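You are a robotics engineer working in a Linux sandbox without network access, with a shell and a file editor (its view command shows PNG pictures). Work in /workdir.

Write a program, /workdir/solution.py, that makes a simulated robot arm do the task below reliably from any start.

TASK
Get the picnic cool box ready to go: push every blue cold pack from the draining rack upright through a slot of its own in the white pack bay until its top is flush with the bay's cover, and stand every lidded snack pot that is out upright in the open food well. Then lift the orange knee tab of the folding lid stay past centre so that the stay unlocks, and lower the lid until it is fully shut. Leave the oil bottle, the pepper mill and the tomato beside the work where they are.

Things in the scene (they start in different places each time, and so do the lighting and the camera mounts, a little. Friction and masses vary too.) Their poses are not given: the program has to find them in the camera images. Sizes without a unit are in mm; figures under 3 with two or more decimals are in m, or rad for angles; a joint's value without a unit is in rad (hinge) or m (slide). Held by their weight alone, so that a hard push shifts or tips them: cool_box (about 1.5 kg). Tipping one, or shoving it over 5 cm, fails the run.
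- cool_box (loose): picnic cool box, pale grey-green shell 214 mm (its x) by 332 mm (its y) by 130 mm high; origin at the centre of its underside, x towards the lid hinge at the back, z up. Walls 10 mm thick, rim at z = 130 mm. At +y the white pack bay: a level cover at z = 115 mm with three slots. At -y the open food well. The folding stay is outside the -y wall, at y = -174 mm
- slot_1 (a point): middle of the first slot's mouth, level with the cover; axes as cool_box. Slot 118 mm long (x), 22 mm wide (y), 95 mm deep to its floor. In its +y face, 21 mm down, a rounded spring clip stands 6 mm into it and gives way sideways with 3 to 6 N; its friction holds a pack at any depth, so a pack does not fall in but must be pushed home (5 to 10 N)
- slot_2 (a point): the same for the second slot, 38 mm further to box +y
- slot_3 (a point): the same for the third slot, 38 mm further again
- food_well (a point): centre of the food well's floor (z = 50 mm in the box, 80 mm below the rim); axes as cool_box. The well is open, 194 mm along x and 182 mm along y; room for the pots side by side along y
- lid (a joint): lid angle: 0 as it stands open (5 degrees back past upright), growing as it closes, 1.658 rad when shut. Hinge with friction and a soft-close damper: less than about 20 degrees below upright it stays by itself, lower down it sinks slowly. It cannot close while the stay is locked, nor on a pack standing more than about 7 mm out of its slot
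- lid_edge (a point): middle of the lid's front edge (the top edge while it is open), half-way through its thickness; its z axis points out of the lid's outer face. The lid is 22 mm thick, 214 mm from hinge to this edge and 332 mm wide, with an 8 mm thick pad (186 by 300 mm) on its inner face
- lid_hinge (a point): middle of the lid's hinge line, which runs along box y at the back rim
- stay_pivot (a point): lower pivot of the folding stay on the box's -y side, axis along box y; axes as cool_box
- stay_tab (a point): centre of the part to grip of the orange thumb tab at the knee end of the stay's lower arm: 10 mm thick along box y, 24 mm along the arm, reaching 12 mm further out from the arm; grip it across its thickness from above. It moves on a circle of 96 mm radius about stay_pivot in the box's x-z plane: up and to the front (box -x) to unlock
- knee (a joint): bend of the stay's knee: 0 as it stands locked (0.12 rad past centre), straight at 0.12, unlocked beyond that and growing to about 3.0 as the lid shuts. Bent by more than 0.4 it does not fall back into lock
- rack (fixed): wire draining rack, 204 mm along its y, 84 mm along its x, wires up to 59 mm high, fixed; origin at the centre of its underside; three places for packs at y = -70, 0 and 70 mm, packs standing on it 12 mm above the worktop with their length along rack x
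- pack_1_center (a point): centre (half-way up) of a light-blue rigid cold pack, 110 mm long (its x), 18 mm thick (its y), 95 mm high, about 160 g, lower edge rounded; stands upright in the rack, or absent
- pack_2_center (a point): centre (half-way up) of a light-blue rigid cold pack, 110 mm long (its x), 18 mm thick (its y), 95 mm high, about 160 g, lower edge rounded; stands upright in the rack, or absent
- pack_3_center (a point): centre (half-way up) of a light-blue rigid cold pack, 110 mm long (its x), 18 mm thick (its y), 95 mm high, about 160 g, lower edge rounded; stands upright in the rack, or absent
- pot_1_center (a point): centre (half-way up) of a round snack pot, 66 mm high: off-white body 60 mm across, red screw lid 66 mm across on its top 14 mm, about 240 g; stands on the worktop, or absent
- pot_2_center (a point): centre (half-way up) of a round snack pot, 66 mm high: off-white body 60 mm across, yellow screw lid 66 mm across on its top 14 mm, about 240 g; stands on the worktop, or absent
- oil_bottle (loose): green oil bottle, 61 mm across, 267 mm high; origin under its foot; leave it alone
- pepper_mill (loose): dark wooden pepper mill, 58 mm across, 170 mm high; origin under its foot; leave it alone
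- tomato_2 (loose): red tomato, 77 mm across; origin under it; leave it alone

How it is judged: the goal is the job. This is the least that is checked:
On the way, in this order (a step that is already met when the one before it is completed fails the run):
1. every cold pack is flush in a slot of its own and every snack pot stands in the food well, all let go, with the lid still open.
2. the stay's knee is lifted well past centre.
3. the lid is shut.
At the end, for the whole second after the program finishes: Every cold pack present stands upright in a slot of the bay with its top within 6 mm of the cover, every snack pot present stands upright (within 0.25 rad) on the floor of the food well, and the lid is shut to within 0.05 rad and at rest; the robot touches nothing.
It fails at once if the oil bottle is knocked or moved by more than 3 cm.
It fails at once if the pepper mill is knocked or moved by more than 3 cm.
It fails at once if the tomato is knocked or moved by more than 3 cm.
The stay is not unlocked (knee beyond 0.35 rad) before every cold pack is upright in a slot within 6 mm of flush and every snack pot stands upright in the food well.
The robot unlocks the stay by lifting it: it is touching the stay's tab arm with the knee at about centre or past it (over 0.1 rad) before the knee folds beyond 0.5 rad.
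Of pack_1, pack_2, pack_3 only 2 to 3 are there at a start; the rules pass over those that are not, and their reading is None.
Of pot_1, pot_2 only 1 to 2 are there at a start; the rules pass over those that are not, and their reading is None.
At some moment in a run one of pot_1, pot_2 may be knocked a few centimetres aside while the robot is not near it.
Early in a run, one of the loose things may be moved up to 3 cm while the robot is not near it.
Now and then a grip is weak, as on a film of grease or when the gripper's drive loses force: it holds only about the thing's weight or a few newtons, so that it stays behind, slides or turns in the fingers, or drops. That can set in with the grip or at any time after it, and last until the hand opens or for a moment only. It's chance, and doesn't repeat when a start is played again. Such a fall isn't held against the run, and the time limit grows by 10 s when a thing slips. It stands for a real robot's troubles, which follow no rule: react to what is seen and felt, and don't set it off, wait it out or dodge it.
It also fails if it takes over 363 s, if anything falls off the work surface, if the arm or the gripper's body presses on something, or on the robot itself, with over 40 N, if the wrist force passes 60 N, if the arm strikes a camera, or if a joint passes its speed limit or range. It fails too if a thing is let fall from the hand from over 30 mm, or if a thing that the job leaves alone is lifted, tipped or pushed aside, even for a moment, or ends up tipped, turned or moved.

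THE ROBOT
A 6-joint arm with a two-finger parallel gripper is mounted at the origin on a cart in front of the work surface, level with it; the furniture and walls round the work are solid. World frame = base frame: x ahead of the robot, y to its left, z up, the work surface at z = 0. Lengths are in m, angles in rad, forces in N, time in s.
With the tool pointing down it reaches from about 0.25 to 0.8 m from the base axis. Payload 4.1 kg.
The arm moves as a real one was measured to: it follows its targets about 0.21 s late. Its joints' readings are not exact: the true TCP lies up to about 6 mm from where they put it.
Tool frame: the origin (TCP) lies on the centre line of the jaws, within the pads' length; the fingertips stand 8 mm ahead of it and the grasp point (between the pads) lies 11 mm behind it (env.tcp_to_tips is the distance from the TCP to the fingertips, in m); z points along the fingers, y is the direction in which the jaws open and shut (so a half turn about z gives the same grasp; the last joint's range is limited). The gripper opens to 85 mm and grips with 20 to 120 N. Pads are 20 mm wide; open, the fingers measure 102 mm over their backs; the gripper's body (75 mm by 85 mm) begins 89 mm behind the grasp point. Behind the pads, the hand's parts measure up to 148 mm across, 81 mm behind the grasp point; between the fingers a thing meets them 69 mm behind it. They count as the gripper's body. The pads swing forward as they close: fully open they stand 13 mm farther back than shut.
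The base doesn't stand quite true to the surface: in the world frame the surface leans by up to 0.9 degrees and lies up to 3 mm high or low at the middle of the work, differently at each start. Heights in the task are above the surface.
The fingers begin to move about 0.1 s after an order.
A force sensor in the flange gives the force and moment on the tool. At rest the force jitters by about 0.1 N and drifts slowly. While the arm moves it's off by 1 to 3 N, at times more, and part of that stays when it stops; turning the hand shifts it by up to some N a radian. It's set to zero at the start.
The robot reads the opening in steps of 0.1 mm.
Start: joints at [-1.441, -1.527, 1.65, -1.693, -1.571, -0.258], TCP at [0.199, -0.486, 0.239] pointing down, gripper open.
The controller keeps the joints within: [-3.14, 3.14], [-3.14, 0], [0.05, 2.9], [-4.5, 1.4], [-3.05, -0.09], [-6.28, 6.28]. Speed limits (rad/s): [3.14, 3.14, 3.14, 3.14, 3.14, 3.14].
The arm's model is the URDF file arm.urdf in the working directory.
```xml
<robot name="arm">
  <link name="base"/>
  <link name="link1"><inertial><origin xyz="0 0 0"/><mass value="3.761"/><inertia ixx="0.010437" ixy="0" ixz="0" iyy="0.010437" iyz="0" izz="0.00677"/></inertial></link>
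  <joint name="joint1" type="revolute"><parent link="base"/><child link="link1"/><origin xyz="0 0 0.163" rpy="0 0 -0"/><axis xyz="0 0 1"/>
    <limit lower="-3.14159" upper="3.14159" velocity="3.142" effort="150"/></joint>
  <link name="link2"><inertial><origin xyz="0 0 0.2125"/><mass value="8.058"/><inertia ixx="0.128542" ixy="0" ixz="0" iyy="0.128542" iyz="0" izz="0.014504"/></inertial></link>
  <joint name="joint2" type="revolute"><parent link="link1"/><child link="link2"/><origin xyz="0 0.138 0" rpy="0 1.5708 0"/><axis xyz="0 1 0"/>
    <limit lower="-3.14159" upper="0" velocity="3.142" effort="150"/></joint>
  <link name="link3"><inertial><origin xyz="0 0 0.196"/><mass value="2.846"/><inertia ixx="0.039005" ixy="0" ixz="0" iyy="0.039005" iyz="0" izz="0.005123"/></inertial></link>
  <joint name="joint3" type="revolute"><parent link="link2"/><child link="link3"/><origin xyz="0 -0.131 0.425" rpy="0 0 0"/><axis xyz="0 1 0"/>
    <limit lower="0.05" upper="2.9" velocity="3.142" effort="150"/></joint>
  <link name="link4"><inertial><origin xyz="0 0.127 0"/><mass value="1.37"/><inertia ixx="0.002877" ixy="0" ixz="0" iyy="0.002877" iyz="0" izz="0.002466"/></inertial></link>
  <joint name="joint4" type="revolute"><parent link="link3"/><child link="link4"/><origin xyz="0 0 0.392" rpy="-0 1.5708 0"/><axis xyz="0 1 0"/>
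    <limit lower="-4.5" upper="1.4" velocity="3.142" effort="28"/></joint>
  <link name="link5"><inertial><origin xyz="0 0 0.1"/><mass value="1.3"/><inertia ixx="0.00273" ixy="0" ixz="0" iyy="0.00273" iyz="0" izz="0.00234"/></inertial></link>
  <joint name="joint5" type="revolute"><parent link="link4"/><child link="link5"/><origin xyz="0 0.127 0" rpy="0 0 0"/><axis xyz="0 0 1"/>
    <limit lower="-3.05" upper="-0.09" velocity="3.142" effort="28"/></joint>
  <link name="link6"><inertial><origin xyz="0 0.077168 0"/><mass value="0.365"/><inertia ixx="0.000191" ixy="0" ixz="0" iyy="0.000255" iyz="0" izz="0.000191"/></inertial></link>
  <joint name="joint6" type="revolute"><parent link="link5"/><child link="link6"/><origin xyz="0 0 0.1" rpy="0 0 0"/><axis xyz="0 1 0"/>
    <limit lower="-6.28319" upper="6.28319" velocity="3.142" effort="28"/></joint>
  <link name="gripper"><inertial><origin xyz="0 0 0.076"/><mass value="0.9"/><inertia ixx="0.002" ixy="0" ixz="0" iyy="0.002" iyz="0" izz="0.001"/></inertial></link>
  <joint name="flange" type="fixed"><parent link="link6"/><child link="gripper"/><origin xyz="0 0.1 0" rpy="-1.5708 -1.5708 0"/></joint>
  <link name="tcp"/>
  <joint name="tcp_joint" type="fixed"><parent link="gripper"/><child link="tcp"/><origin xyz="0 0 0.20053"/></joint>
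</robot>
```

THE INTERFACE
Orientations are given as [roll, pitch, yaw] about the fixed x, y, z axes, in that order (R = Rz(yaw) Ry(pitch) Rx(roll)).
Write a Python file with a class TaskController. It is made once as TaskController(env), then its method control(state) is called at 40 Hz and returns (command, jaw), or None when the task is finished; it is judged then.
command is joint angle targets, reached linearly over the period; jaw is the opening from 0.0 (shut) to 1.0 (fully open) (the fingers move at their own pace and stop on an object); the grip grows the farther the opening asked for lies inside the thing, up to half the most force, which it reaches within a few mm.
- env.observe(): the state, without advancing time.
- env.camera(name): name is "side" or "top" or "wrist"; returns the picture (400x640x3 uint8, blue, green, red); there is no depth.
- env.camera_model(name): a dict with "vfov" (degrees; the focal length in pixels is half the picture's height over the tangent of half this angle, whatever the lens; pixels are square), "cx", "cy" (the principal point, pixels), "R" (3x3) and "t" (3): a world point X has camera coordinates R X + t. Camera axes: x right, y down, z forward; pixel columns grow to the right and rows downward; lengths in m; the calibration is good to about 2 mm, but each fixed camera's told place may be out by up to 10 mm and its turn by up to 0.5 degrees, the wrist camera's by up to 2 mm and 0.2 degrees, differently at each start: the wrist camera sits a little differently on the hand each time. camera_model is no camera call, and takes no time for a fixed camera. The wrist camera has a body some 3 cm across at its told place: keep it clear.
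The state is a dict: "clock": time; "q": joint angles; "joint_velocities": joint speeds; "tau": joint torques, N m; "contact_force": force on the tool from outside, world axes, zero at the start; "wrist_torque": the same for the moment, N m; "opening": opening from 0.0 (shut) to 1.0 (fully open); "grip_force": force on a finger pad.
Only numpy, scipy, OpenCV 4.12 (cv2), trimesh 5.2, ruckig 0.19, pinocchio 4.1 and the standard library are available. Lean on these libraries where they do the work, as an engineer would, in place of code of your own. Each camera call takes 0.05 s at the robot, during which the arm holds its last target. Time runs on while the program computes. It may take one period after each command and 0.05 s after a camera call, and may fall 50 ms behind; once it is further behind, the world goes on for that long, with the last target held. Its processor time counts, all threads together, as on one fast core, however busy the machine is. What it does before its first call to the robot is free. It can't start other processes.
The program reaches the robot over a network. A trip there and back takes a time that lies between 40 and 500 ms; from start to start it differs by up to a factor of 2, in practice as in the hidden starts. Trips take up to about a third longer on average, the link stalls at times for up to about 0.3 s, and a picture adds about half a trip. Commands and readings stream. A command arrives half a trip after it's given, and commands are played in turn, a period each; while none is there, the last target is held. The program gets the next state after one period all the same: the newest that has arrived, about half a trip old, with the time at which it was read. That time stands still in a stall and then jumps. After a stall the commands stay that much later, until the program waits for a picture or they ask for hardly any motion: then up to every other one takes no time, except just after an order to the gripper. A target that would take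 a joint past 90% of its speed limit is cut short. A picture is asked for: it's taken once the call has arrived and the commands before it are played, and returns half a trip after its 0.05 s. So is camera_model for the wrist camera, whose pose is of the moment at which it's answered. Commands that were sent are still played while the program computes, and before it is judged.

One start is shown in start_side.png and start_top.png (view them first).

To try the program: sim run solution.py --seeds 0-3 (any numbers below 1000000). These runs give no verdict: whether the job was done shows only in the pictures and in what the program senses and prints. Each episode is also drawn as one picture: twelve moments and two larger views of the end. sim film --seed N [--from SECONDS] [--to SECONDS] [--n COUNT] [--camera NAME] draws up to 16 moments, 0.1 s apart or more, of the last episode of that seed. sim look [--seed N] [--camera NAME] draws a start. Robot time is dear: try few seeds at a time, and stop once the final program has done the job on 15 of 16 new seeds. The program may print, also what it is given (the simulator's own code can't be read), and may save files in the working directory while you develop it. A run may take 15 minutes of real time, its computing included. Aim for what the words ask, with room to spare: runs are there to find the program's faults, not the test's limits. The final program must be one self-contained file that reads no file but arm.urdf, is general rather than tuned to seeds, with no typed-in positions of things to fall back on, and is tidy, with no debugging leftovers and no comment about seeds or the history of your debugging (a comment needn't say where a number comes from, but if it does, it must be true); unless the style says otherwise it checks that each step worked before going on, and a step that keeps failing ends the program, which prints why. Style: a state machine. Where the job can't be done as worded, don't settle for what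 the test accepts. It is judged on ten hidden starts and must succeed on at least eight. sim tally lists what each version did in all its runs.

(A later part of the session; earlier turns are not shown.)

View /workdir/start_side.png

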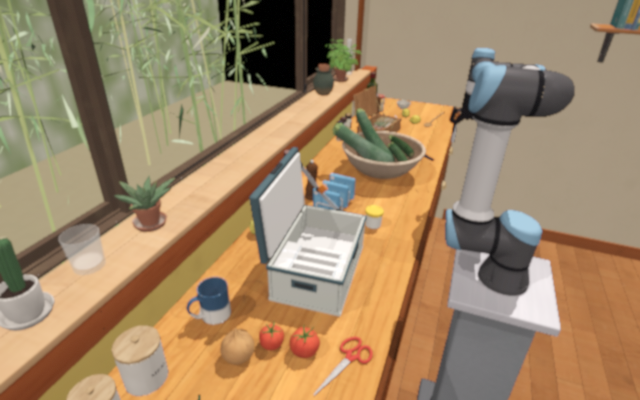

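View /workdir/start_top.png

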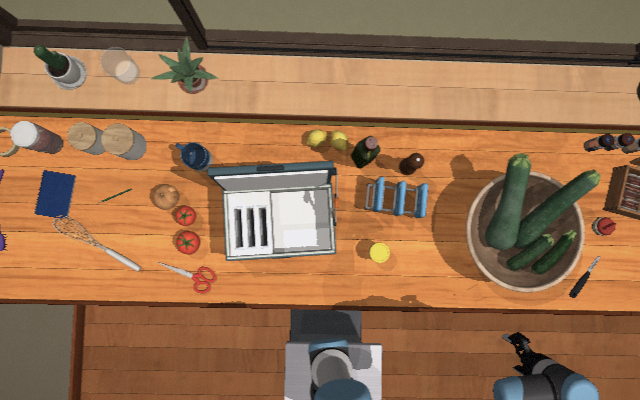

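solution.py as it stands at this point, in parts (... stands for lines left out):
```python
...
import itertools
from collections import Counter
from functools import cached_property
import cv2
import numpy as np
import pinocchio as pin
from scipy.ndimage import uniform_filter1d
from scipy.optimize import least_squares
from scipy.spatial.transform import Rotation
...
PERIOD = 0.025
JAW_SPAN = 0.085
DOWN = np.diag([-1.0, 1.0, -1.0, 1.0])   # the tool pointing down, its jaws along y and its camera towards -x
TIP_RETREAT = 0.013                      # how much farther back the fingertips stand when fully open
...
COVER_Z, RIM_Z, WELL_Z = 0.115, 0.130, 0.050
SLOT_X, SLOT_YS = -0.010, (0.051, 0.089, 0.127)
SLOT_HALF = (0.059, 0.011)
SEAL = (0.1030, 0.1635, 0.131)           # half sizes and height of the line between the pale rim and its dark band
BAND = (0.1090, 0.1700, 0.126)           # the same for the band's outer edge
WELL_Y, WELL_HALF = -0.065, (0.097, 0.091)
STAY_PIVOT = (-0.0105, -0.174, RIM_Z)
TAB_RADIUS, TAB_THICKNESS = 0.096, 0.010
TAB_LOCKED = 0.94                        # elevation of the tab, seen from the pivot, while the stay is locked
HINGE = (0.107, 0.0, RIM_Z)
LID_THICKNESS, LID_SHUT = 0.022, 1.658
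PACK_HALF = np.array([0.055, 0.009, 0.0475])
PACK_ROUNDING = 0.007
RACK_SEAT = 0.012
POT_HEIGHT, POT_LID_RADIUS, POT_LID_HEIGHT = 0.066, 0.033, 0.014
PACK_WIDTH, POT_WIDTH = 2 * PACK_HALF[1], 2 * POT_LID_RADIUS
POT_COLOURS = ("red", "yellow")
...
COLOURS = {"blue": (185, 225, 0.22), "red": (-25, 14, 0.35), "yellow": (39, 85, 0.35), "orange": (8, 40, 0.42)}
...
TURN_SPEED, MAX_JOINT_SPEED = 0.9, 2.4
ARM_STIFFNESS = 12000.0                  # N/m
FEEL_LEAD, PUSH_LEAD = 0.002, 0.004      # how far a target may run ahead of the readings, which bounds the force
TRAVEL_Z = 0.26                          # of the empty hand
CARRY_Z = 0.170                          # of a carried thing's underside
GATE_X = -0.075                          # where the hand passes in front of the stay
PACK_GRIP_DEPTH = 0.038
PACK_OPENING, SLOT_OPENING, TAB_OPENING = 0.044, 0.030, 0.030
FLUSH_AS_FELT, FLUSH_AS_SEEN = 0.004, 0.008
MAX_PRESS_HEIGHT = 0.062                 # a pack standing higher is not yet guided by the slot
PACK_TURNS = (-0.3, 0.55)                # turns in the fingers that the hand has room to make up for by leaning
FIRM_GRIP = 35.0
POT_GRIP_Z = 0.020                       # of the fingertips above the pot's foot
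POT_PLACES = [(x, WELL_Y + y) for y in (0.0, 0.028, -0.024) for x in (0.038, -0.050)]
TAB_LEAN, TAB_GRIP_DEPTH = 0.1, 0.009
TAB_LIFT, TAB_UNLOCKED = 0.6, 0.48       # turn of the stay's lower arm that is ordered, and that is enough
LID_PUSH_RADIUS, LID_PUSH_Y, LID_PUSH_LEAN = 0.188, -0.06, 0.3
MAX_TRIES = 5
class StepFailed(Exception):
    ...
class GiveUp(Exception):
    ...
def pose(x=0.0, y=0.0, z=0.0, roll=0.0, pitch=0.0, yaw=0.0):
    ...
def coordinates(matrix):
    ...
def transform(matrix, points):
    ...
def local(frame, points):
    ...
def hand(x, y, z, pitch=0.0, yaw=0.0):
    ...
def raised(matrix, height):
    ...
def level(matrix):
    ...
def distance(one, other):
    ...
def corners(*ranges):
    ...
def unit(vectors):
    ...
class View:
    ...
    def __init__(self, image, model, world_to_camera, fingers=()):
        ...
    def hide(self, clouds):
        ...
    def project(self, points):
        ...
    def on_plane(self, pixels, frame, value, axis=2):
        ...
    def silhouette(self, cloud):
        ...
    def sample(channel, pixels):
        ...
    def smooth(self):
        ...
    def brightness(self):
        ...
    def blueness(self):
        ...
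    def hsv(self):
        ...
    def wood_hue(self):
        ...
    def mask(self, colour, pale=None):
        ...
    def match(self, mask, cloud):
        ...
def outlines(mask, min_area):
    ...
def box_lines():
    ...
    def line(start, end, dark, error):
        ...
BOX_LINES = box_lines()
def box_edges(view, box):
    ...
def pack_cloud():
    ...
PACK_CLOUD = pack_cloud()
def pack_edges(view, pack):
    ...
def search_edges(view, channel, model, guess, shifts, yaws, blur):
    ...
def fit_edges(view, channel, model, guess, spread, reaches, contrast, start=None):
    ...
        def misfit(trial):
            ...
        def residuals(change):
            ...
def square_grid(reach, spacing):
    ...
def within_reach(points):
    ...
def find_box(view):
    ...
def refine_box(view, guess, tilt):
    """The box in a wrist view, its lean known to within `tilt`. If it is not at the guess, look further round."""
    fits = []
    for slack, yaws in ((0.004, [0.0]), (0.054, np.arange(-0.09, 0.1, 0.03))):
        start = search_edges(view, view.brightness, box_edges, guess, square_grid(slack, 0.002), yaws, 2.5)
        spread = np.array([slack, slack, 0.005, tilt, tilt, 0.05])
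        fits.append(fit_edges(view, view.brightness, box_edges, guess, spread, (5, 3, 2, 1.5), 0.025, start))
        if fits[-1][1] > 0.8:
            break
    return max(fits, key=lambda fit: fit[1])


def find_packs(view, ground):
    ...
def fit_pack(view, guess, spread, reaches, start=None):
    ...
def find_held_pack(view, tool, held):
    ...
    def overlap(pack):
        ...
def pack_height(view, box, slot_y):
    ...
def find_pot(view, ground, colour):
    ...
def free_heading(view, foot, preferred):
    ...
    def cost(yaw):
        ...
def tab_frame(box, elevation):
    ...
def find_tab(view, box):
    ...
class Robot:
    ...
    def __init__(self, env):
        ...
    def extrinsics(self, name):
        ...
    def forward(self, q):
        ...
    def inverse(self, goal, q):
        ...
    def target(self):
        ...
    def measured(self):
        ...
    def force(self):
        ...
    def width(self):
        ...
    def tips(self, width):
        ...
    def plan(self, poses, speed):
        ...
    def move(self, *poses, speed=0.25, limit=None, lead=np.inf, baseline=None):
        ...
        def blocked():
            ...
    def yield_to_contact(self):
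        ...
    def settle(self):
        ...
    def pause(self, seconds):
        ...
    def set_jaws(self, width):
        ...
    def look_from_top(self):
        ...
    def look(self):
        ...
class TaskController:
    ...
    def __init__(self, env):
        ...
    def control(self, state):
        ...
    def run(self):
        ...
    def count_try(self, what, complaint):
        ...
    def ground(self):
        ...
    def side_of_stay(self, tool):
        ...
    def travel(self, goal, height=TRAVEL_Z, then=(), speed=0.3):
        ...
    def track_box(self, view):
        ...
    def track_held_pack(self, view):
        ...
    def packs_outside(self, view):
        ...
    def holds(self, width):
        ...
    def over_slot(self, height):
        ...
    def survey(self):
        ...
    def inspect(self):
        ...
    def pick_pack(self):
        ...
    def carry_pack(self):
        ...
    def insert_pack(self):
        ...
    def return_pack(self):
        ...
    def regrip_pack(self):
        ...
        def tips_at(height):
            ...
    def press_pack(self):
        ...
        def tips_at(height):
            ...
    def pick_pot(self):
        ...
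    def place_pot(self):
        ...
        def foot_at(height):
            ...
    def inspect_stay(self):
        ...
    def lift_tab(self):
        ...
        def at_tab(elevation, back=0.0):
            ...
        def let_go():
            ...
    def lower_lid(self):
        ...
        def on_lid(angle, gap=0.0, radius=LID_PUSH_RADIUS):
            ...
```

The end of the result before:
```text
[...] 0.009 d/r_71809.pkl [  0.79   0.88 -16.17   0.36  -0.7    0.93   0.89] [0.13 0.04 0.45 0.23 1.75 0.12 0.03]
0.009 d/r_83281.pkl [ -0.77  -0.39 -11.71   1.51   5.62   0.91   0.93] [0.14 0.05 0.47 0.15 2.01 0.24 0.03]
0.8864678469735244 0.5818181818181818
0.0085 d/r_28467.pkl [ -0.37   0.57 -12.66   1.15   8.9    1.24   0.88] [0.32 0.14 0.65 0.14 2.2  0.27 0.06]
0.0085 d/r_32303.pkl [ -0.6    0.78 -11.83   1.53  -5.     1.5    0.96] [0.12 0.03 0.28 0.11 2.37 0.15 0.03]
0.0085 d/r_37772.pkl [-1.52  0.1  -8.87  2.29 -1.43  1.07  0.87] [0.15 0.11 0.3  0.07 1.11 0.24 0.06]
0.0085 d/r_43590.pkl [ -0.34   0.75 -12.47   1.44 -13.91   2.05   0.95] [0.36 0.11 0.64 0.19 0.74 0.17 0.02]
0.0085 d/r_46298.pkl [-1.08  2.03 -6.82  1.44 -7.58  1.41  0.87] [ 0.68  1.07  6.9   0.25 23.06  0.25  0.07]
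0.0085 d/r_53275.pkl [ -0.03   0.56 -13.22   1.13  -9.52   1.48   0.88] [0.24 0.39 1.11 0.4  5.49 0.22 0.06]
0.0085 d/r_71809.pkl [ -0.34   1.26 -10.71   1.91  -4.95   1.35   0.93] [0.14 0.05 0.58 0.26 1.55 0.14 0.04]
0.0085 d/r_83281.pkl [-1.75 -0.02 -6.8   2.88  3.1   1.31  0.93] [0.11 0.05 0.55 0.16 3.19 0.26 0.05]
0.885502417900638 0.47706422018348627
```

```bash
cd /workdir; sed -i 's/if fits\[-1\]\[1\] > 0.8:/if fits[-1][1] > 0.91:/' solution.py; cat solution.py | sed -n '1,120p;330,900p'; awk 'length>120{print FILENAME": "FNR}' solution.py
```

```text
"""Pack a picnic cool box: cold packs into their slots, snack pots into the well, unlock the stay, shut the lid.

The top camera tells roughly where things are. Everything is measured again with the wrist camera just
before it is touched, so that errors of the arm's joint readings largely cancel. Contacts are made by feel.
Lengths are in m, angles in rad, forces in N; poses are 4x4 matrices.
"""
import itertools
from collections import Counter
from functools import cached_property

import cv2
import numpy as np
import pinocchio as pin
from scipy.ndimage import uniform_filter1d
from scipy.optimize import least_squares
from scipy.spatial.transform import Rotation

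cv2.setNumThreads(1)

PERIOD = 0.025
JAW_SPAN = 0.085
DOWN = np.diag([-1.0, 1.0, -1.0, 1.0])   # the tool pointing down, its jaws along y and its camera towards -x
TIP_RETREAT = 0.013                      # how much farther back the fingertips stand when fully open

# The cool box, in its own frame.
COVER_Z, RIM_Z, WELL_Z = 0.115, 0.130, 0.050
SLOT_X, SLOT_YS = -0.010, (0.051, 0.089, 0.127)
SLOT_HALF = (0.059, 0.011)
SEAL = (0.1030, 0.1635, 0.131)           # half sizes and height of the line between the pale rim and its dark band
BAND = (0.1090, 0.1700, 0.126)           # the same for the band's outer edge
WELL_Y, WELL_HALF = -0.065, (0.097, 0.091)
STAY_PIVOT = (-0.0105, -0.174, RIM_Z)
TAB_RADIUS, TAB_THICKNESS = 0.096, 0.010
TAB_LOCKED = 0.94                        # elevation of the tab, seen from the pivot, while the stay is locked
HINGE = (0.107, 0.0, RIM_Z)
LID_THICKNESS, LID_SHUT = 0.022, 1.658

PACK_HALF = np.array([0.055, 0.009, 0.0475])
PACK_ROUNDING = 0.007
RACK_SEAT = 0.012
POT_HEIGHT, POT_LID_RADIUS, POT_LID_HEIGHT = 0.066, 0.033, 0.014
PACK_WIDTH, POT_WIDTH = 2 * PACK_HALF[1], 2 * POT_LID_RADIUS
POT_COLOURS = ("red", "yellow")
# Range of hue in degrees, and least saturation.
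COLOURS = {"blue": (185, 225, 0.22), "red": (-25, 14, 0.35), "yellow": (39, 85, 0.35), "orange": (8, 40, 0.42)}

# Motion. Heights are above the worktop and places are in the box's frame.
TURN_SPEED, MAX_JOINT_SPEED = 0.9, 2.4
ARM_STIFFNESS = 12000.0                  # N/m
FEEL_LEAD, PUSH_LEAD = 0.002, 0.004      # how far a target may run ahead of the readings, which bounds the force
TRAVEL_Z = 0.26                          # of the empty hand
CARRY_Z = 0.170                          # of a carried thing's underside
GATE_X = -0.075                          # where the hand passes in front of the stay
PACK_GRIP_DEPTH = 0.038
PACK_OPENING, SLOT_OPENING, TAB_OPENING = 0.044, 0.030, 0.030
FLUSH_AS_FELT, FLUSH_AS_SEEN = 0.004, 0.008
MAX_PRESS_HEIGHT = 0.062                 # a pack standing higher is not yet guided by the slot
PACK_TURNS = (-0.3, 0.55)                # turns in the fingers that the hand has room to make up for by leaning
FIRM_GRIP = 35.0
POT_GRIP_Z = 0.020                       # of the fingertips above the pot's foot
POT_PLACES = [(x, WELL_Y + y) for y in (0.0, 0.028, -0.024) for x in (0.038, -0.050)]
TAB_LEAN, TAB_GRIP_DEPTH = 0.1, 0.009
TAB_LIFT, TAB_UNLOCKED = 0.6, 0.48       # turn of the stay's lower arm that is ordered, and that is enough
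LID_PUSH_RADIUS, LID_PUSH_Y, LID_PUSH_LEAN = 0.188, -0.06, 0.3
MAX_TRIES = 5


class StepFailed(Exception):
    """A step did not have the effect it should have had."""


class GiveUp(Exception):
    """Trying again would not help."""


# ---------------------------------------------------------------- geometry

def pose(x=0.0, y=0.0, z=0.0, roll=0.0, pitch=0.0, yaw=0.0):
    result = np.eye(4)
    result[:3, :3] = pin.rpy.rpyToMatrix(roll, pitch, yaw)
    result[:3, 3] = x, y, z
    return result


def coordinates(matrix):
    """The inverse of pose()."""
    return np.r_[matrix[:3, 3], pin.rpy.matrixToRpy(matrix[:3, :3].copy())]


def transform(matrix, points):
    return np.asarray(points) @ matrix[:3, :3].T + matrix[:3, 3]


def local(frame, points):
    return transform(np.linalg.inv(frame), points)


def hand(x, y, z, pitch=0.0, yaw=0.0):
    """A pose of the tool, turned from pointing down."""
    return pose(x, y, z, 0.0, pitch, yaw) @ DOWN


def raised(matrix, height):
    return pose(z=height) @ matrix


def level(matrix):
    """The same place and heading, standing upright."""
    return pose(*matrix[:3, 3], yaw=coordinates(matrix)[5])


def distance(one, other):
    return np.linalg.norm(one[:3, 3] - other[:3, 3])


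def corners(*ranges):
    return np.array(list(itertools.product(*ranges)), float)


def unit(vectors):
def find_box(view):
    """The box in the top view: the thickest grey patch in reach, then its rim and slots."""
    _, saturation, value = view.hsv
    pixels = np.dstack(np.meshgrid(np.arange(value.shape[1]), np.arange(value.shape[0])))
    ground = view.on_plane(pixels, np.eye(4), COVER_Z)
    grey = (saturation < 0.3) & (ground[..., 0] > 0.25) & (np.hypot(ground[..., 0], ground[..., 1]) < 0.85)
    size = int(0.3 * view.focal / view.origin[2])
    density = cv2.blur((grey * value).astype(np.float32), (size, size))
    x, y, _ = ground[np.unravel_index(density.argmax(), density.shape)]
    rough = search_edges(view, view.brightness, box_edges, pose(x, y), square_grid(0.08, 0.005),
                         np.arange(-0.6, 0.61, 0.04), 1.2)
    return fit_edges(view, view.brightness, box_edges, rough, np.array([0.01, 0.01, 0.003, 0.003, 0.003, 0.05]),
                     (2, 1.5), 0.025)


def refine_box(view, guess, tilt):
    """The box in a wrist view, its lean known to within `tilt`. If it is not at the guess, look further round."""
    fits = []
    for slack, yaws in ((0.004, [0.0]), (0.054, np.arange(-0.09, 0.1, 0.03))):
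        start = search_edges(view, view.brightness, box_edges, guess, square_grid(slack, 0.002), yaws, 2.5)
        spread = np.array([slack, slack, 0.005, tilt, tilt, 0.05])
        fits.append(fit_edges(view, view.brightness, box_edges, guess, spread, (5, 3, 2, 1.5), 0.025, start))
        if fits[-1][1] > 0.91:
            break
    return max(fits, key=lambda fit: fit[1])


def find_packs(view, ground):
    """Rough poses of the blue bars that have the size of an upright pack seen from above."""
    packs = []
    for pale in (0.26, 0.2, 0.12):
        for outline in outlines(view.mask("blue", pale), 40):
            flat = view.on_plane(outline, ground, RACK_SEAT + 1.6 * PACK_HALF[2])[:, :2]
            centre, sizes, angle = cv2.minAreaRect((1000 * flat).astype(np.float32))
            yaw = (np.radians(angle + (90 if sizes[1] > sizes[0] else 0)) + np.pi / 2) % np.pi - np.pi / 2
            pack = ground @ pose(*np.array(centre) / 1000, RACK_SEAT + PACK_HALF[2], yaw=yaw)
            fresh = all(distance(pack, other) > 0.04 for other in packs)
            if fresh and 90 < max(sizes) < 160 and min(sizes) < 0.5 * max(sizes) and within_reach(pack[:3, 3]):
                packs.append(pack)
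    return packs


def fit_pack(view, guess, spread, reaches, start=None):
    return fit_edges(view, view.blueness, pack_edges, guess, np.array(spread), reaches, 0.03, start)


def find_held_pack(view, tool, held):
    """The pack between the fingers, which may have slid or turned since it was at `held` in the tool."""
    blue = view.mask("blue")

    def overlap(pack):
        return np.subtract(*view.match(blue, transform(pack, PACK_CLOUD)))

    # The pads keep it centred and square, up to the error of the camera's mount.
    x, _, z, _, pitch, _ = coordinates(DOWN @ held)
    held = DOWN @ pose(x, 0, z, pitch=pitch)
    near = fit_pack(view, tool @ held, (0.004, 0.0015, 0.003, 0.002, 0.02, 0.002), (7, 3, 2))
    if near[1] > 0.7:
        return near
    slips = corners(np.arange(-0.016, 0.017, 0.008), np.arange(-0.036, 0.04, 0.006), np.arange(-0.5, 0.51, 0.125))
    best = max((tool @ pose(x, 0, z, pitch=pitch) @ held for x, z, pitch in slips), key=overlap)
    far = fit_pack(view, best, (0.01, 0.0015, 0.01, 0.002, 0.1, 0.002), (12, 8, 4, 2))
    return max(near, far, key=lambda fit: fit[1] * overlap(fit[0]))


def pack_height(view, box, slot_y):
    """How far a pack stands out of a slot, or None if it is empty: from above, a higher pack looks longer."""
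    centre_line = view.project(transform(box, [(SLOT_X + x, slot_y, COVER_Z) for x in np.linspace(-0.045, 0.045, 9)]))
    for outline in outlines(view.mask("blue"), 600):
        if sum(cv2.pointPolygonTest(outline, tuple(pixel), True) > -3 for pixel in centre_line) > 5:
            length = np.ptp(view.on_plane(outline, box, COVER_Z)[:, 0])
            range_ = local(box, view.origin)[2] - COVER_Z
            return max(0.0, PACK_ROUNDING + range_ * (1 - 2 * PACK_HALF[0] / length))
    return None


def find_pot(view, ground, colour):
    """The foot of the pot standing on `ground`: a plain disc of this colour with an edge all round at a lid's size."""
    depth = cv2.distanceTransform(view.mask(colour), cv2.DIST_L2, 5)
    pixel = (local(ground, view.origin)[2] - POT_HEIGHT) / view.focal
    pixels = np.argwhere(depth * pixel > 0.5 * POT_LID_RADIUS)[:, ::-1]
    pixels = pixels[::1 + len(pixels) // 12000]
    centres = view.on_plane(pixels, ground, POT_HEIGHT)
    scales = transform(view.world_to_camera @ ground, centres)[:, 2] / view.focal
    roomy = depth[pixels[:, 1], pixels[:, 0]] * scales > 0.75 * POT_LID_RADIUS
    centres = centres[roomy & within_reach(transform(ground, centres))]
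    if not len(centres):
        return None
    angles = np.linspace(0, 2 * np.pi, 36, endpoint=False)
    ring = np.column_stack([np.cos(angles), np.sin(angles), 0 * angles])
    inner, outer = (view.sample(view.smooth, view.project(transform(ground, centres[:, None] + radius * ring)))
                    for radius in POT_LID_RADIUS + np.array([-1, 1]) * max(0.0025, 1.1 * pixel))
    scores = np.minimum(np.linalg.norm(inner - outer, axis=2) / 0.09, 1).mean(axis=1)
    if scores.max() < 0.8:
        return None
    best = (scores > scores.max() - 0.02) & (np.linalg.norm(centres - centres[scores.argmax()], axis=1) < 0.01)
    return transform(ground, centres[best].mean(axis=0) * (1, 1, 0))


def free_heading(view, foot, preferred):
    """The hand's heading round a pot that leaves the most bare worktop behind the open fingers."""
    hue, saturation, _ = view.hsv
    cluttered = ((abs(hue - view.wood_hue) > 12) | (saturation < 0.42)).astype(np.float32)
    strips = corners(np.arange(-0.036, 0.037, 0.004), np.outer((-1, 1), np.arange(0.052, 0.095, 0.004)).ravel(), [0.06])
    weights = 0.1 - abs(strips[:, 1])

    def cost(yaw):
        found = view.sample(cluttered, view.project(transform(pose(*foot, yaw=yaw), strips)))
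        return np.average(found, weights=weights) + 0.015 * abs(yaw)

    return min(preferred + np.arange(-11, 8) * 0.15, key=cost)


def tab_frame(box, elevation):
    """At the stay's pivot, with x pointing at the tab."""
    return box @ pose(*STAY_PIVOT, pitch=-elevation)


def find_tab(view, box):
    """The elevation of the orange tab on its circle, or None."""
    orange = view.mask("orange")
    block = corners((TAB_RADIUS - 0.012, TAB_RADIUS + 0.010), (-0.005, 0.005), (-0.016, 0.008))
    trials = corners(TAB_LOCKED + np.arange(-0.14, 1.3, 0.02), np.arange(-0.008, 0.009, 0.002))
    hits, misses = np.array([view.match(orange, transform(tab_frame(box, elevation), block + (0, aside, 0)))
                             for elevation, aside in trials]).T
    shares = hits / np.maximum(hits + misses, 50)
    return trials[shares > shares.max() - 0.03, 0].mean() if shares.max() > 0.4 else None


# ---------------------------------------------------------------- the robot

class Robot:
    """Motions, grips and pictures. Methods that take time are generators which yield once a period."""

    def __init__(self, env):
        self.env = env
        self.model = pin.buildModelFromUrdf("arm.urdf")
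        self.data = self.model.createData()
        self.tcp = self.model.getFrameId("tcp")
        self.state = env.observe()
        self.q = np.array(self.state["q"])
        self.jaw = 1.0
        self.cameras = {name: env.camera_model(name) for name in ("top", "wrist")}
        self.tool_to_camera = self.extrinsics("wrist") @ self.forward(self.q)

    def extrinsics(self, name):
        camera = self.cameras[name]
        return pin.SE3(np.array(camera["R"]), np.array(camera["t"])).homogeneous

    def forward(self, q):
        pin.framesForwardKinematics(self.model, self.data, np.asarray(q))
        return self.data.oMf[self.tcp].homogeneous

    def inverse(self, goal, q):
        for _ in range(30):
            error = pin.log6(pin.SE3(np.linalg.inv(self.forward(q)) @ goal)).vector
            if np.linalg.norm(error) < 1e-6:
                if np.all((q > self.model.lowerPositionLimit + 0.03) & (q < self.model.upperPositionLimit - 0.03)):
                    return q
                break
            q = q + np.linalg.solve(pin.computeFrameJacobian(self.model, self.data, q, self.tcp), error)
        raise StepFailed(f"the point {goal[:3, 3].round(3)} is out of reach")

    @property
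    def target(self):
        return self.forward(self.q)

    @property
    def measured(self):
        return self.forward(self.state["q"])

    @property
    def force(self):
        return np.array(self.state["contact_force"])

    @property
    def width(self):
        return self.state["opening"] * JAW_SPAN

    def tips(self, width):
        """How far the fingertips stand ahead of the TCP at this opening."""
        return self.env.tcp_to_tips - TIP_RETREAT * (width / JAW_SPAN) ** 2.5

    def plan(self, poses, speed):
        """Joint targets along straight legs through the poses, smoothed so that speeds change gently."""
        poses = np.array([self.target, *poses])
        start = Rotation.from_matrix(poses[0, :3, :3])
        knots = np.column_stack([poses[:, :3, 3], (start.inv() * Rotation.from_matrix(poses[:, :3, :3])).as_rotvec()])
        legs = np.diff(knots, axis=0)
        durations = np.maximum(np.linalg.norm(legs[:, :3], axis=1) / speed, np.linalg.norm(legs[:, 3:], axis=1) / TURN_SPEED)
        times = np.r_[0, np.cumsum(durations + 1e-6)]
        ramp = 2 * int(1 + 2.5 * np.sqrt(speed / 0.1)) + 1
        clock = np.arange(-ramp * PERIOD, times[-1] + (ramp + 1) * PERIOD, PERIOD)
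        samples = np.column_stack([np.interp(clock, times, column) for column in knots.T])
        for _ in range(2):
            samples = uniform_filter1d(samples, ramp, axis=0, mode="nearest")
        path, goal = [self.q], np.eye(4)
        for sample in samples:
            goal[:3, :3], goal[:3, 3] = poses[0, :3, :3] @ pin.exp3(sample[3:]), sample[:3]
            path.append(self.inverse(goal, path[-1]))
        if abs(np.diff(path, axis=0)).max() > MAX_JOINT_SPEED * PERIOD:
            raise StepFailed("the path would turn a joint too fast")
        return path

    def move(self, *poses, speed=0.25, limit=None, lead=np.inf, baseline=None):
        """Move through the poses and come to rest. Returns False if stopped by a force of `limit`.
< truncated lines 327-395 >
... returns the next state."""

    def __init__(self, env):
        self.robot = Robot(env)
        self.box = None                  # latest pose of the cool box
        self.lean_known = False
        self.rack_places = []            # rough poses of the packs still to be fetched
        self.pack_count = 0
        self.flush = set()               # slots whose pack has been felt to be home
        self.pots = {}                   # colour: where the pot's foot was last seen outside the box
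        self.stowed = {}                 # colour: foot of the pot in the box's frame
        self.slot_y = None               # the slot being worked on
        self.pack_out = None             # how far the pack in that slot stands out
        self.colour = None               # the pot being worked on
        self.grasp = None                # the tool's pose when it took the pack
        self.held = None                 # pose of that pack in the tool's frame
        self.tab = None                  # elevation of the stay's tab
        self.attempts = Counter()
        self.machine = self.run()

    def control(self, state):
        self.robot.state = state
        try:
            next(self.machine)
        except StopIteration:
            return None
        return self.robot.q, self.robot.jaw

    def run(self):
        # state: where to go on from when it fails
        fallbacks = {
            self.survey: self.survey,
            self.inspect: self.inspect,
            self.pick_pack: self.inspect,
            self.carry_pack: self.return_pack,
            self.insert_pack: self.return_pack,
            self.return_pack: self.return_pack,
            self.regrip_pack: self.inspect,
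            self.press_pack: self.inspect,
            self.pick_pot: self.inspect,
            self.place_pot: self.inspect,
            self.inspect_stay: self.inspect_stay,
            self.lift_tab: self.inspect_stay,
            self.lower_lid: self.lower_lid,
        }
        state = self.survey
        try:
            while state is not None:
                try:
                    state = yield from state()
                except StepFailed as failure:
                    print(f"{self.robot.state['clock']:.1f} s, {state.__name__}: {failure}")
                    self.count_try(state, f"{state.__name__} keeps failing: {failure}")
                    state = fallbacks[state]
            print("The cool box is packed and shut.")
        except GiveUp as reason:
            print(f"Giving up: {reason}")

    def count_try(self, what, complaint):
        self.attempts[what] += 1
        if self.attempts[what] >= MAX_TRIES:
            raise GiveUp(complaint)

    # ---- shared motions and measurements

    @property
    def ground(self):
        """The worktop: level, at the height of the box's underside."""
        return pose(z=self.box[2, 3])

    def side_of_stay(self, tool):
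        return np.sign(local(self.box, tool[:3, 3])[1] - STAY_PIVOT[1])

    def travel(self, goal, height=TRAVEL_Z, then=(), speed=0.3):
        """Go up, across and down to the goal, passing in front of the stay."""
        here = self.robot.target
        height += self.box[2, 3]
        route = [raised(end, max(0.0, height - end[2, 3])) for end in (here, goal)]
        side = self.side_of_stay(here)
        if side != self.side_of_stay(goal):
            height = max(end[2, 3] for end in route) - self.box[2, 3]
            for offset in (0.05 * side, -0.05 * side):
                gate = route[-1].copy()
                gate[:3, 3] = transform(self.box, (GATE_X, STAY_PIVOT[1] + offset, height))
                route.insert(-1, gate)
        yield from self.robot.move(*route, goal, *then, speed=speed)

    def track_box(self, view):
        """The box's lean is taken from the first close look, while the empty slots show it best."""
        box, quality = refine_box(view, self.box, 0.0005 if self.lean_known else 0.01)
        if quality < 0.55:
            raise StepFailed("the box's edges are not where they should be")
        self.box, self.lean_known = box, True

    def track_held_pack(self, view):
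        """Measure the pack in the fingers, where it may have slid or turned."""
        if not self.holds(PACK_WIDTH):
            raise StepFailed("the pack has slipped out of the fingers")
        tool = self.robot.measured
        top = 1.05 * PACK_CLOUD[PACK_CLOUD[:, 2] > 0]
        others = [transform(self.box @ pose(SLOT_X, y, COVER_Z - PACK_HALF[2]), top) for y in self.flush]
        view.hide(others + view.fingers[:len(view.fingers) // 2])    # only the camera's finger covers the pack
        pack, quality = find_held_pack(view, tool, self.held)
        if quality < 0.5:
            raise StepFailed("the pack cannot be made out in the fingers")
        self.held = np.linalg.inv(tool) @ pack
        turn = coordinates(DOWN @ self.held)[4]
        if not PACK_TURNS[0] < turn < PACK_TURNS[1]:
            raise StepFailed(f"the pack has turned by {turn:.2f} rad in the fingers")
        view.hide([*view.fingers, transform(pack, PACK_CLOUD * (1.02, 1.15, 1.02))])

    def packs_outside(self, view):
        packs = [pack for pack in find_packs(view, self.ground) if abs(local(self.box, pack[:3, 3])[1]) > 0.2]
        return sorted(packs, key=lambda pack: distance(pack, self.box))

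    def holds(self, width):
        """The fingers give a few mm as they grip."""
        return -0.008 < self.robot.width - width < 0.003

    def over_slot(self, height):
        """The tool's pose that has the held pack upright, its lower edge this far above the slot's mouth."""
        return self.box @ pose(SLOT_X, self.slot_y, COVER_Z + PACK_HALF[2] + height) @ np.linalg.inv(self.held)

    # ---- states

    def survey(self):
        yield from self.robot.pause(0.2)
        view = self.robot.look_from_top()
        self.box, quality = find_box(view)
        if quality < 0.5:
            raise StepFailed("no cool box in the top view")
        self.rack_places = self.packs_outside(view)
        self.pack_count = len(self.rack_places)
        feet = {colour: find_pot(view, self.ground, colour) for colour in POT_COLOURS}
        self.pots = {colour: foot for colour, foot in feet.items() if foot is not None}
        if not 2 <= self.pack_count <= len(SLOT_YS) or not self.pots:
            raise StepFailed(f"{self.pack_count} packs and {len(self.pots)} pots in the top view")
        return self.inspect

    def inspect(self):
        """Look into the box and choose what to do next."""
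        yield from self.travel(self.box @ hand(0.025, 0.075, TRAVEL_Z))
        yield from self.robot.set_jaws(JAW_SPAN)
        view = self.robot.look()
        self.track_box(view)
        heights = {y: pack_height(view, self.box, y) for y in SLOT_YS}
        for y, height in heights.items():
            if height is not None and (height > FLUSH_AS_SEEN or y not in self.flush):
                self.slot_y, self.pack_out = y, height
                return self.press_pack if height < MAX_PRESS_HEIGHT else self.regrip_pack
        free = [y for y, height in heights.items() if height is None]
        missing = self.pack_count - len(SLOT_YS) + len(free)
        if missing > 0:
            # Filling towards -y keeps the packs already in from lying behind the held one in the picture.
            self.slot_y = free[missing - 1]
            return self.pick_pack
        self.stowed = {}
        for colour in self.pots:
            foot = find_pot(view, self.box @ pose(z=WELL_Z), colour)
            if foot is not None and np.all(abs(local(self.box, foot)[:2] - (0, WELL_Y)) < WELL_HALF):
                self.stowed[colour] = local(self.box, foot)
        waiting = [colour for colour in self.pots if colour not in self.stowed]
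        if waiting:
            self.colour = min(waiting, key=lambda colour: np.linalg.norm(self.pots[colour] - self.box[:3, 3]))
            return self.pick_pot
        return self.inspect_stay

    def pick_pack(self):
        robot = self.robot
        self.rack_places = self.rack_places or self.packs_outside(robot.look_from_top())
        if not self.rack_places:
            raise GiveUp("a pack has fallen over; lying flat it is too wide for the gripper")
        pack = self.rack_places[0]
        for _ in range(3):
            yield from self.travel(level(pack) @ hand(0.03, -0.014, 0.15), 0.2)
            yield from robot.set_jaws(JAW_SPAN)
            view, expected = robot.look(), pack
            seen = [found for found in find_packs(view, self.ground) if distance(found, expected) < 0.05]
            if not seen:
                self.rack_places.pop(0)
                raise StepFailed("the pack is no longer at its place in the rack")
            rough = min(seen, key=lambda found: distance(found, expected))
            pack, quality = fit_pack(view, rough, (0.015, 0.01, 0.004, 0.03, 0.01, 0.08), (12, 8, 4, 2))
            if quality > 0.4 and distance(pack, expected) < 0.015:
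                break
        else:
            raise StepFailed("no clear view of the pack")
        self.rack_places[0] = pack
        grasp = level(pack @ pose(z=PACK_HALF[2] - PACK_GRIP_DEPTH / 2)) @ hand(0, 0, robot.tips(PACK_WIDTH) - PACK_GRIP_DEPTH / 2)
        robot.jaw = PACK_OPENING / JAW_SPAN
        yield from robot.move(raised(grasp, PACK_GRIP_DEPTH + 0.015))
        yield from robot.set_jaws(PACK_OPENING)
        if not (yield from robot.move(grasp, speed=0.06, limit=12)):
            raise StepFailed("the fingers met something on the way down")
        yield from robot.set_jaws(0.0)
        if not self.holds(PACK_WIDTH):
            yield from robot.set_jaws(PACK_OPENING)
            raise StepFailed("the fingers did not close on a pack")
        self.grasp = grasp
        self.held = np.linalg.inv(hand(0, 0, robot.tips(PACK_WIDTH) + PACK_HALF[2] - PACK_GRIP_DEPTH))
        return self.carry_pack

    def carry_pack(self):
        robot = self.robot
        yield from robot.move(raised(self.grasp, CARRY_Z - RACK_SEAT), speed=0.2)
        self.track_held_pack(robot.look())
        if robot.state["grip_force"] < FIRM_GRIP:
            raise StepFailed("the grip has gone weak")
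        yield from self.travel(self.over_slot(CARRY_Z - COVER_Z), 0.0)
        return self.insert_pack

    def insert_pack(self):
        """Line the held pack up with its slot, both seen in one picture, and push it in as far as the fingers go."""
        robot = self.robot
        for _ in range(5):
            view = robot.look()
            self.track_held_pack(view)
            self.track_box(view)
            if distance(robot.target, self.over_slot(0.012)) < 0.005:
                yield from robot.move(self.over_slot(0.005), speed=0.05)
                if (yield from robot.move(self.over_slot(-0.008), speed=0.008, limit=10, lead=FEEL_LEAD)):
                    break
            yield from robot.move(self.over_slot(0.012), speed=0.1)
        else:
            raise StepFailed("the pack does not find the slot's mouth")
        room = local(self.box, self.over_slot(0.0)[:3, 3])[2] - robot.tips(PACK_WIDTH) - COVER_Z - 0.007
        yield from robot.move(self.over_slot(-min(room, 0.08)), speed=0.02, limit=28, lead=PUSH_LEAD)
        yield from robot.set_jaws(SLOT_OPENING)
        self.rack_places.pop(0)
        return self.inspect

    def return_pack(self):
        """Stand a badly held pack back in the rack, to take it afresh."""
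        robot = self.robot
        if self.holds(PACK_WIDTH):
            yield from self.travel(raised(self.grasp, CARRY_Z), 0.0, then=[raised(self.grasp, 0.1)], speed=0.2)
            yield from robot.move(self.grasp, speed=0.02, limit=8, lead=PUSH_LEAD)
        yield from robot.set_jaws(PACK_OPENING)
        return self.pick_pack if self.side_of_stay(robot.target) < 0 else self.inspect

    def regrip_pack(self):
        """Take hold of a pack that stands too high to be pushed safely from above, and move it deeper."""
        robot = self.robot
        self.count_try(("regrip", self.slot_y), "the pack does not go past the clip")

        def tips_at(height):
            return self.box @ hand(SLOT_X, self.slot_y, COVER_Z + height + robot.tips(PACK_WIDTH))

        yield from robot.set_jaws(0.05)
        yield from robot.move(tips_at(self.pack_out + 0.02))
        if (yield from robot.move(tips_at(self.pack_out - 0.025), speed=0.03, limit=12, lead=0.010)):
            yield from robot.set_jaws(0.0)
            yield from robot.move(tips_at(0.02), speed=0.02, limit=25, lead=PUSH_LEAD)
            yield from robot.set_jaws(SLOT_OPENING)
        return self.inspect

    def press_pack(self):
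        robot = self.robot
        self.count_try(("press", self.slot_y), "the pack does not stay flush")

        def tips_at(height):
            return self.box @ hand(SLOT_X, self.slot_y, COVER_Z + height + robot.tips(0.0))

        robot.jaw = 0.0
        yield from robot.move(tips_at(self.pack_out + 0.03), tips_at(self.pack_out + 0.012))
        yield from robot.set_jaws(0.0)
        baseline = robot.force
        if (yield from robot.move(tips_at(0.006), speed=0.02, limit=25, lead=PUSH_LEAD)):
            yield from robot.move(tips_at(-0.008), speed=0.008, limit=18, lead=FEEL_LEAD, baseline=baseline)
        height = local(self.box, robot.measured[:3, 3])[2] - robot.tips(0.0) - COVER_Z
        if height > FLUSH_AS_FELT:
            raise StepFailed(f"the pack stopped {1000 * height:.0f} mm above the cover")
        self.flush.add(self.slot_y)
        return self.inspect

    def pick_pot(self):
        robot = self.robot
        self.count_try(("pot", self.colour), f"the {self.colour} pot does not get into the well")
        view = robot.look_from_top()
        expected = find_pot(view, self.ground, self.colour)
        if expected is None:
            expected = self.pots[self.colour]
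        elif np.all(abs(local(self.box, expected)[:2]) < BAND[:2]):
            raise StepFailed(f"the {self.colour} pot is in the box but not standing on the well's floor")
        heading = free_heading(view, expected, coordinates(self.box)[5])
        yield from self.travel(pose(*expected) @ hand(0.045, -0.014, 0.21))
        foot = find_pot(robot.look(), self.ground, self.colour)
        if foot is None or np.linalg.norm(foot - expected) > 0.035:
            raise StepFailed(f"the {self.colour} pot is not standing where it was")
        self.pots[self.colour] = foot
        grasp = hand(0, 0, POT_GRIP_Z + robot.tips(POT_WIDTH), yaw=heading)
        yield from robot.move(pose(*foot) @ raised(grasp, 0.15), pose(*foot) @ raised(grasp, POT_HEIGHT))
        if not (yield from robot.move(pose(*foot) @ grasp, speed=0.05, limit=12, lead=0.015)):
            raise StepFailed("the fingers met something on the way down")
        yield from robot.set_jaws(0.0)
        if not self.holds(POT_WIDTH):
            yield from robot.set_jaws(JAW_SPAN)
solution.py: 279
solution.py: 519
solution.py: 792
solution.py: 906
```

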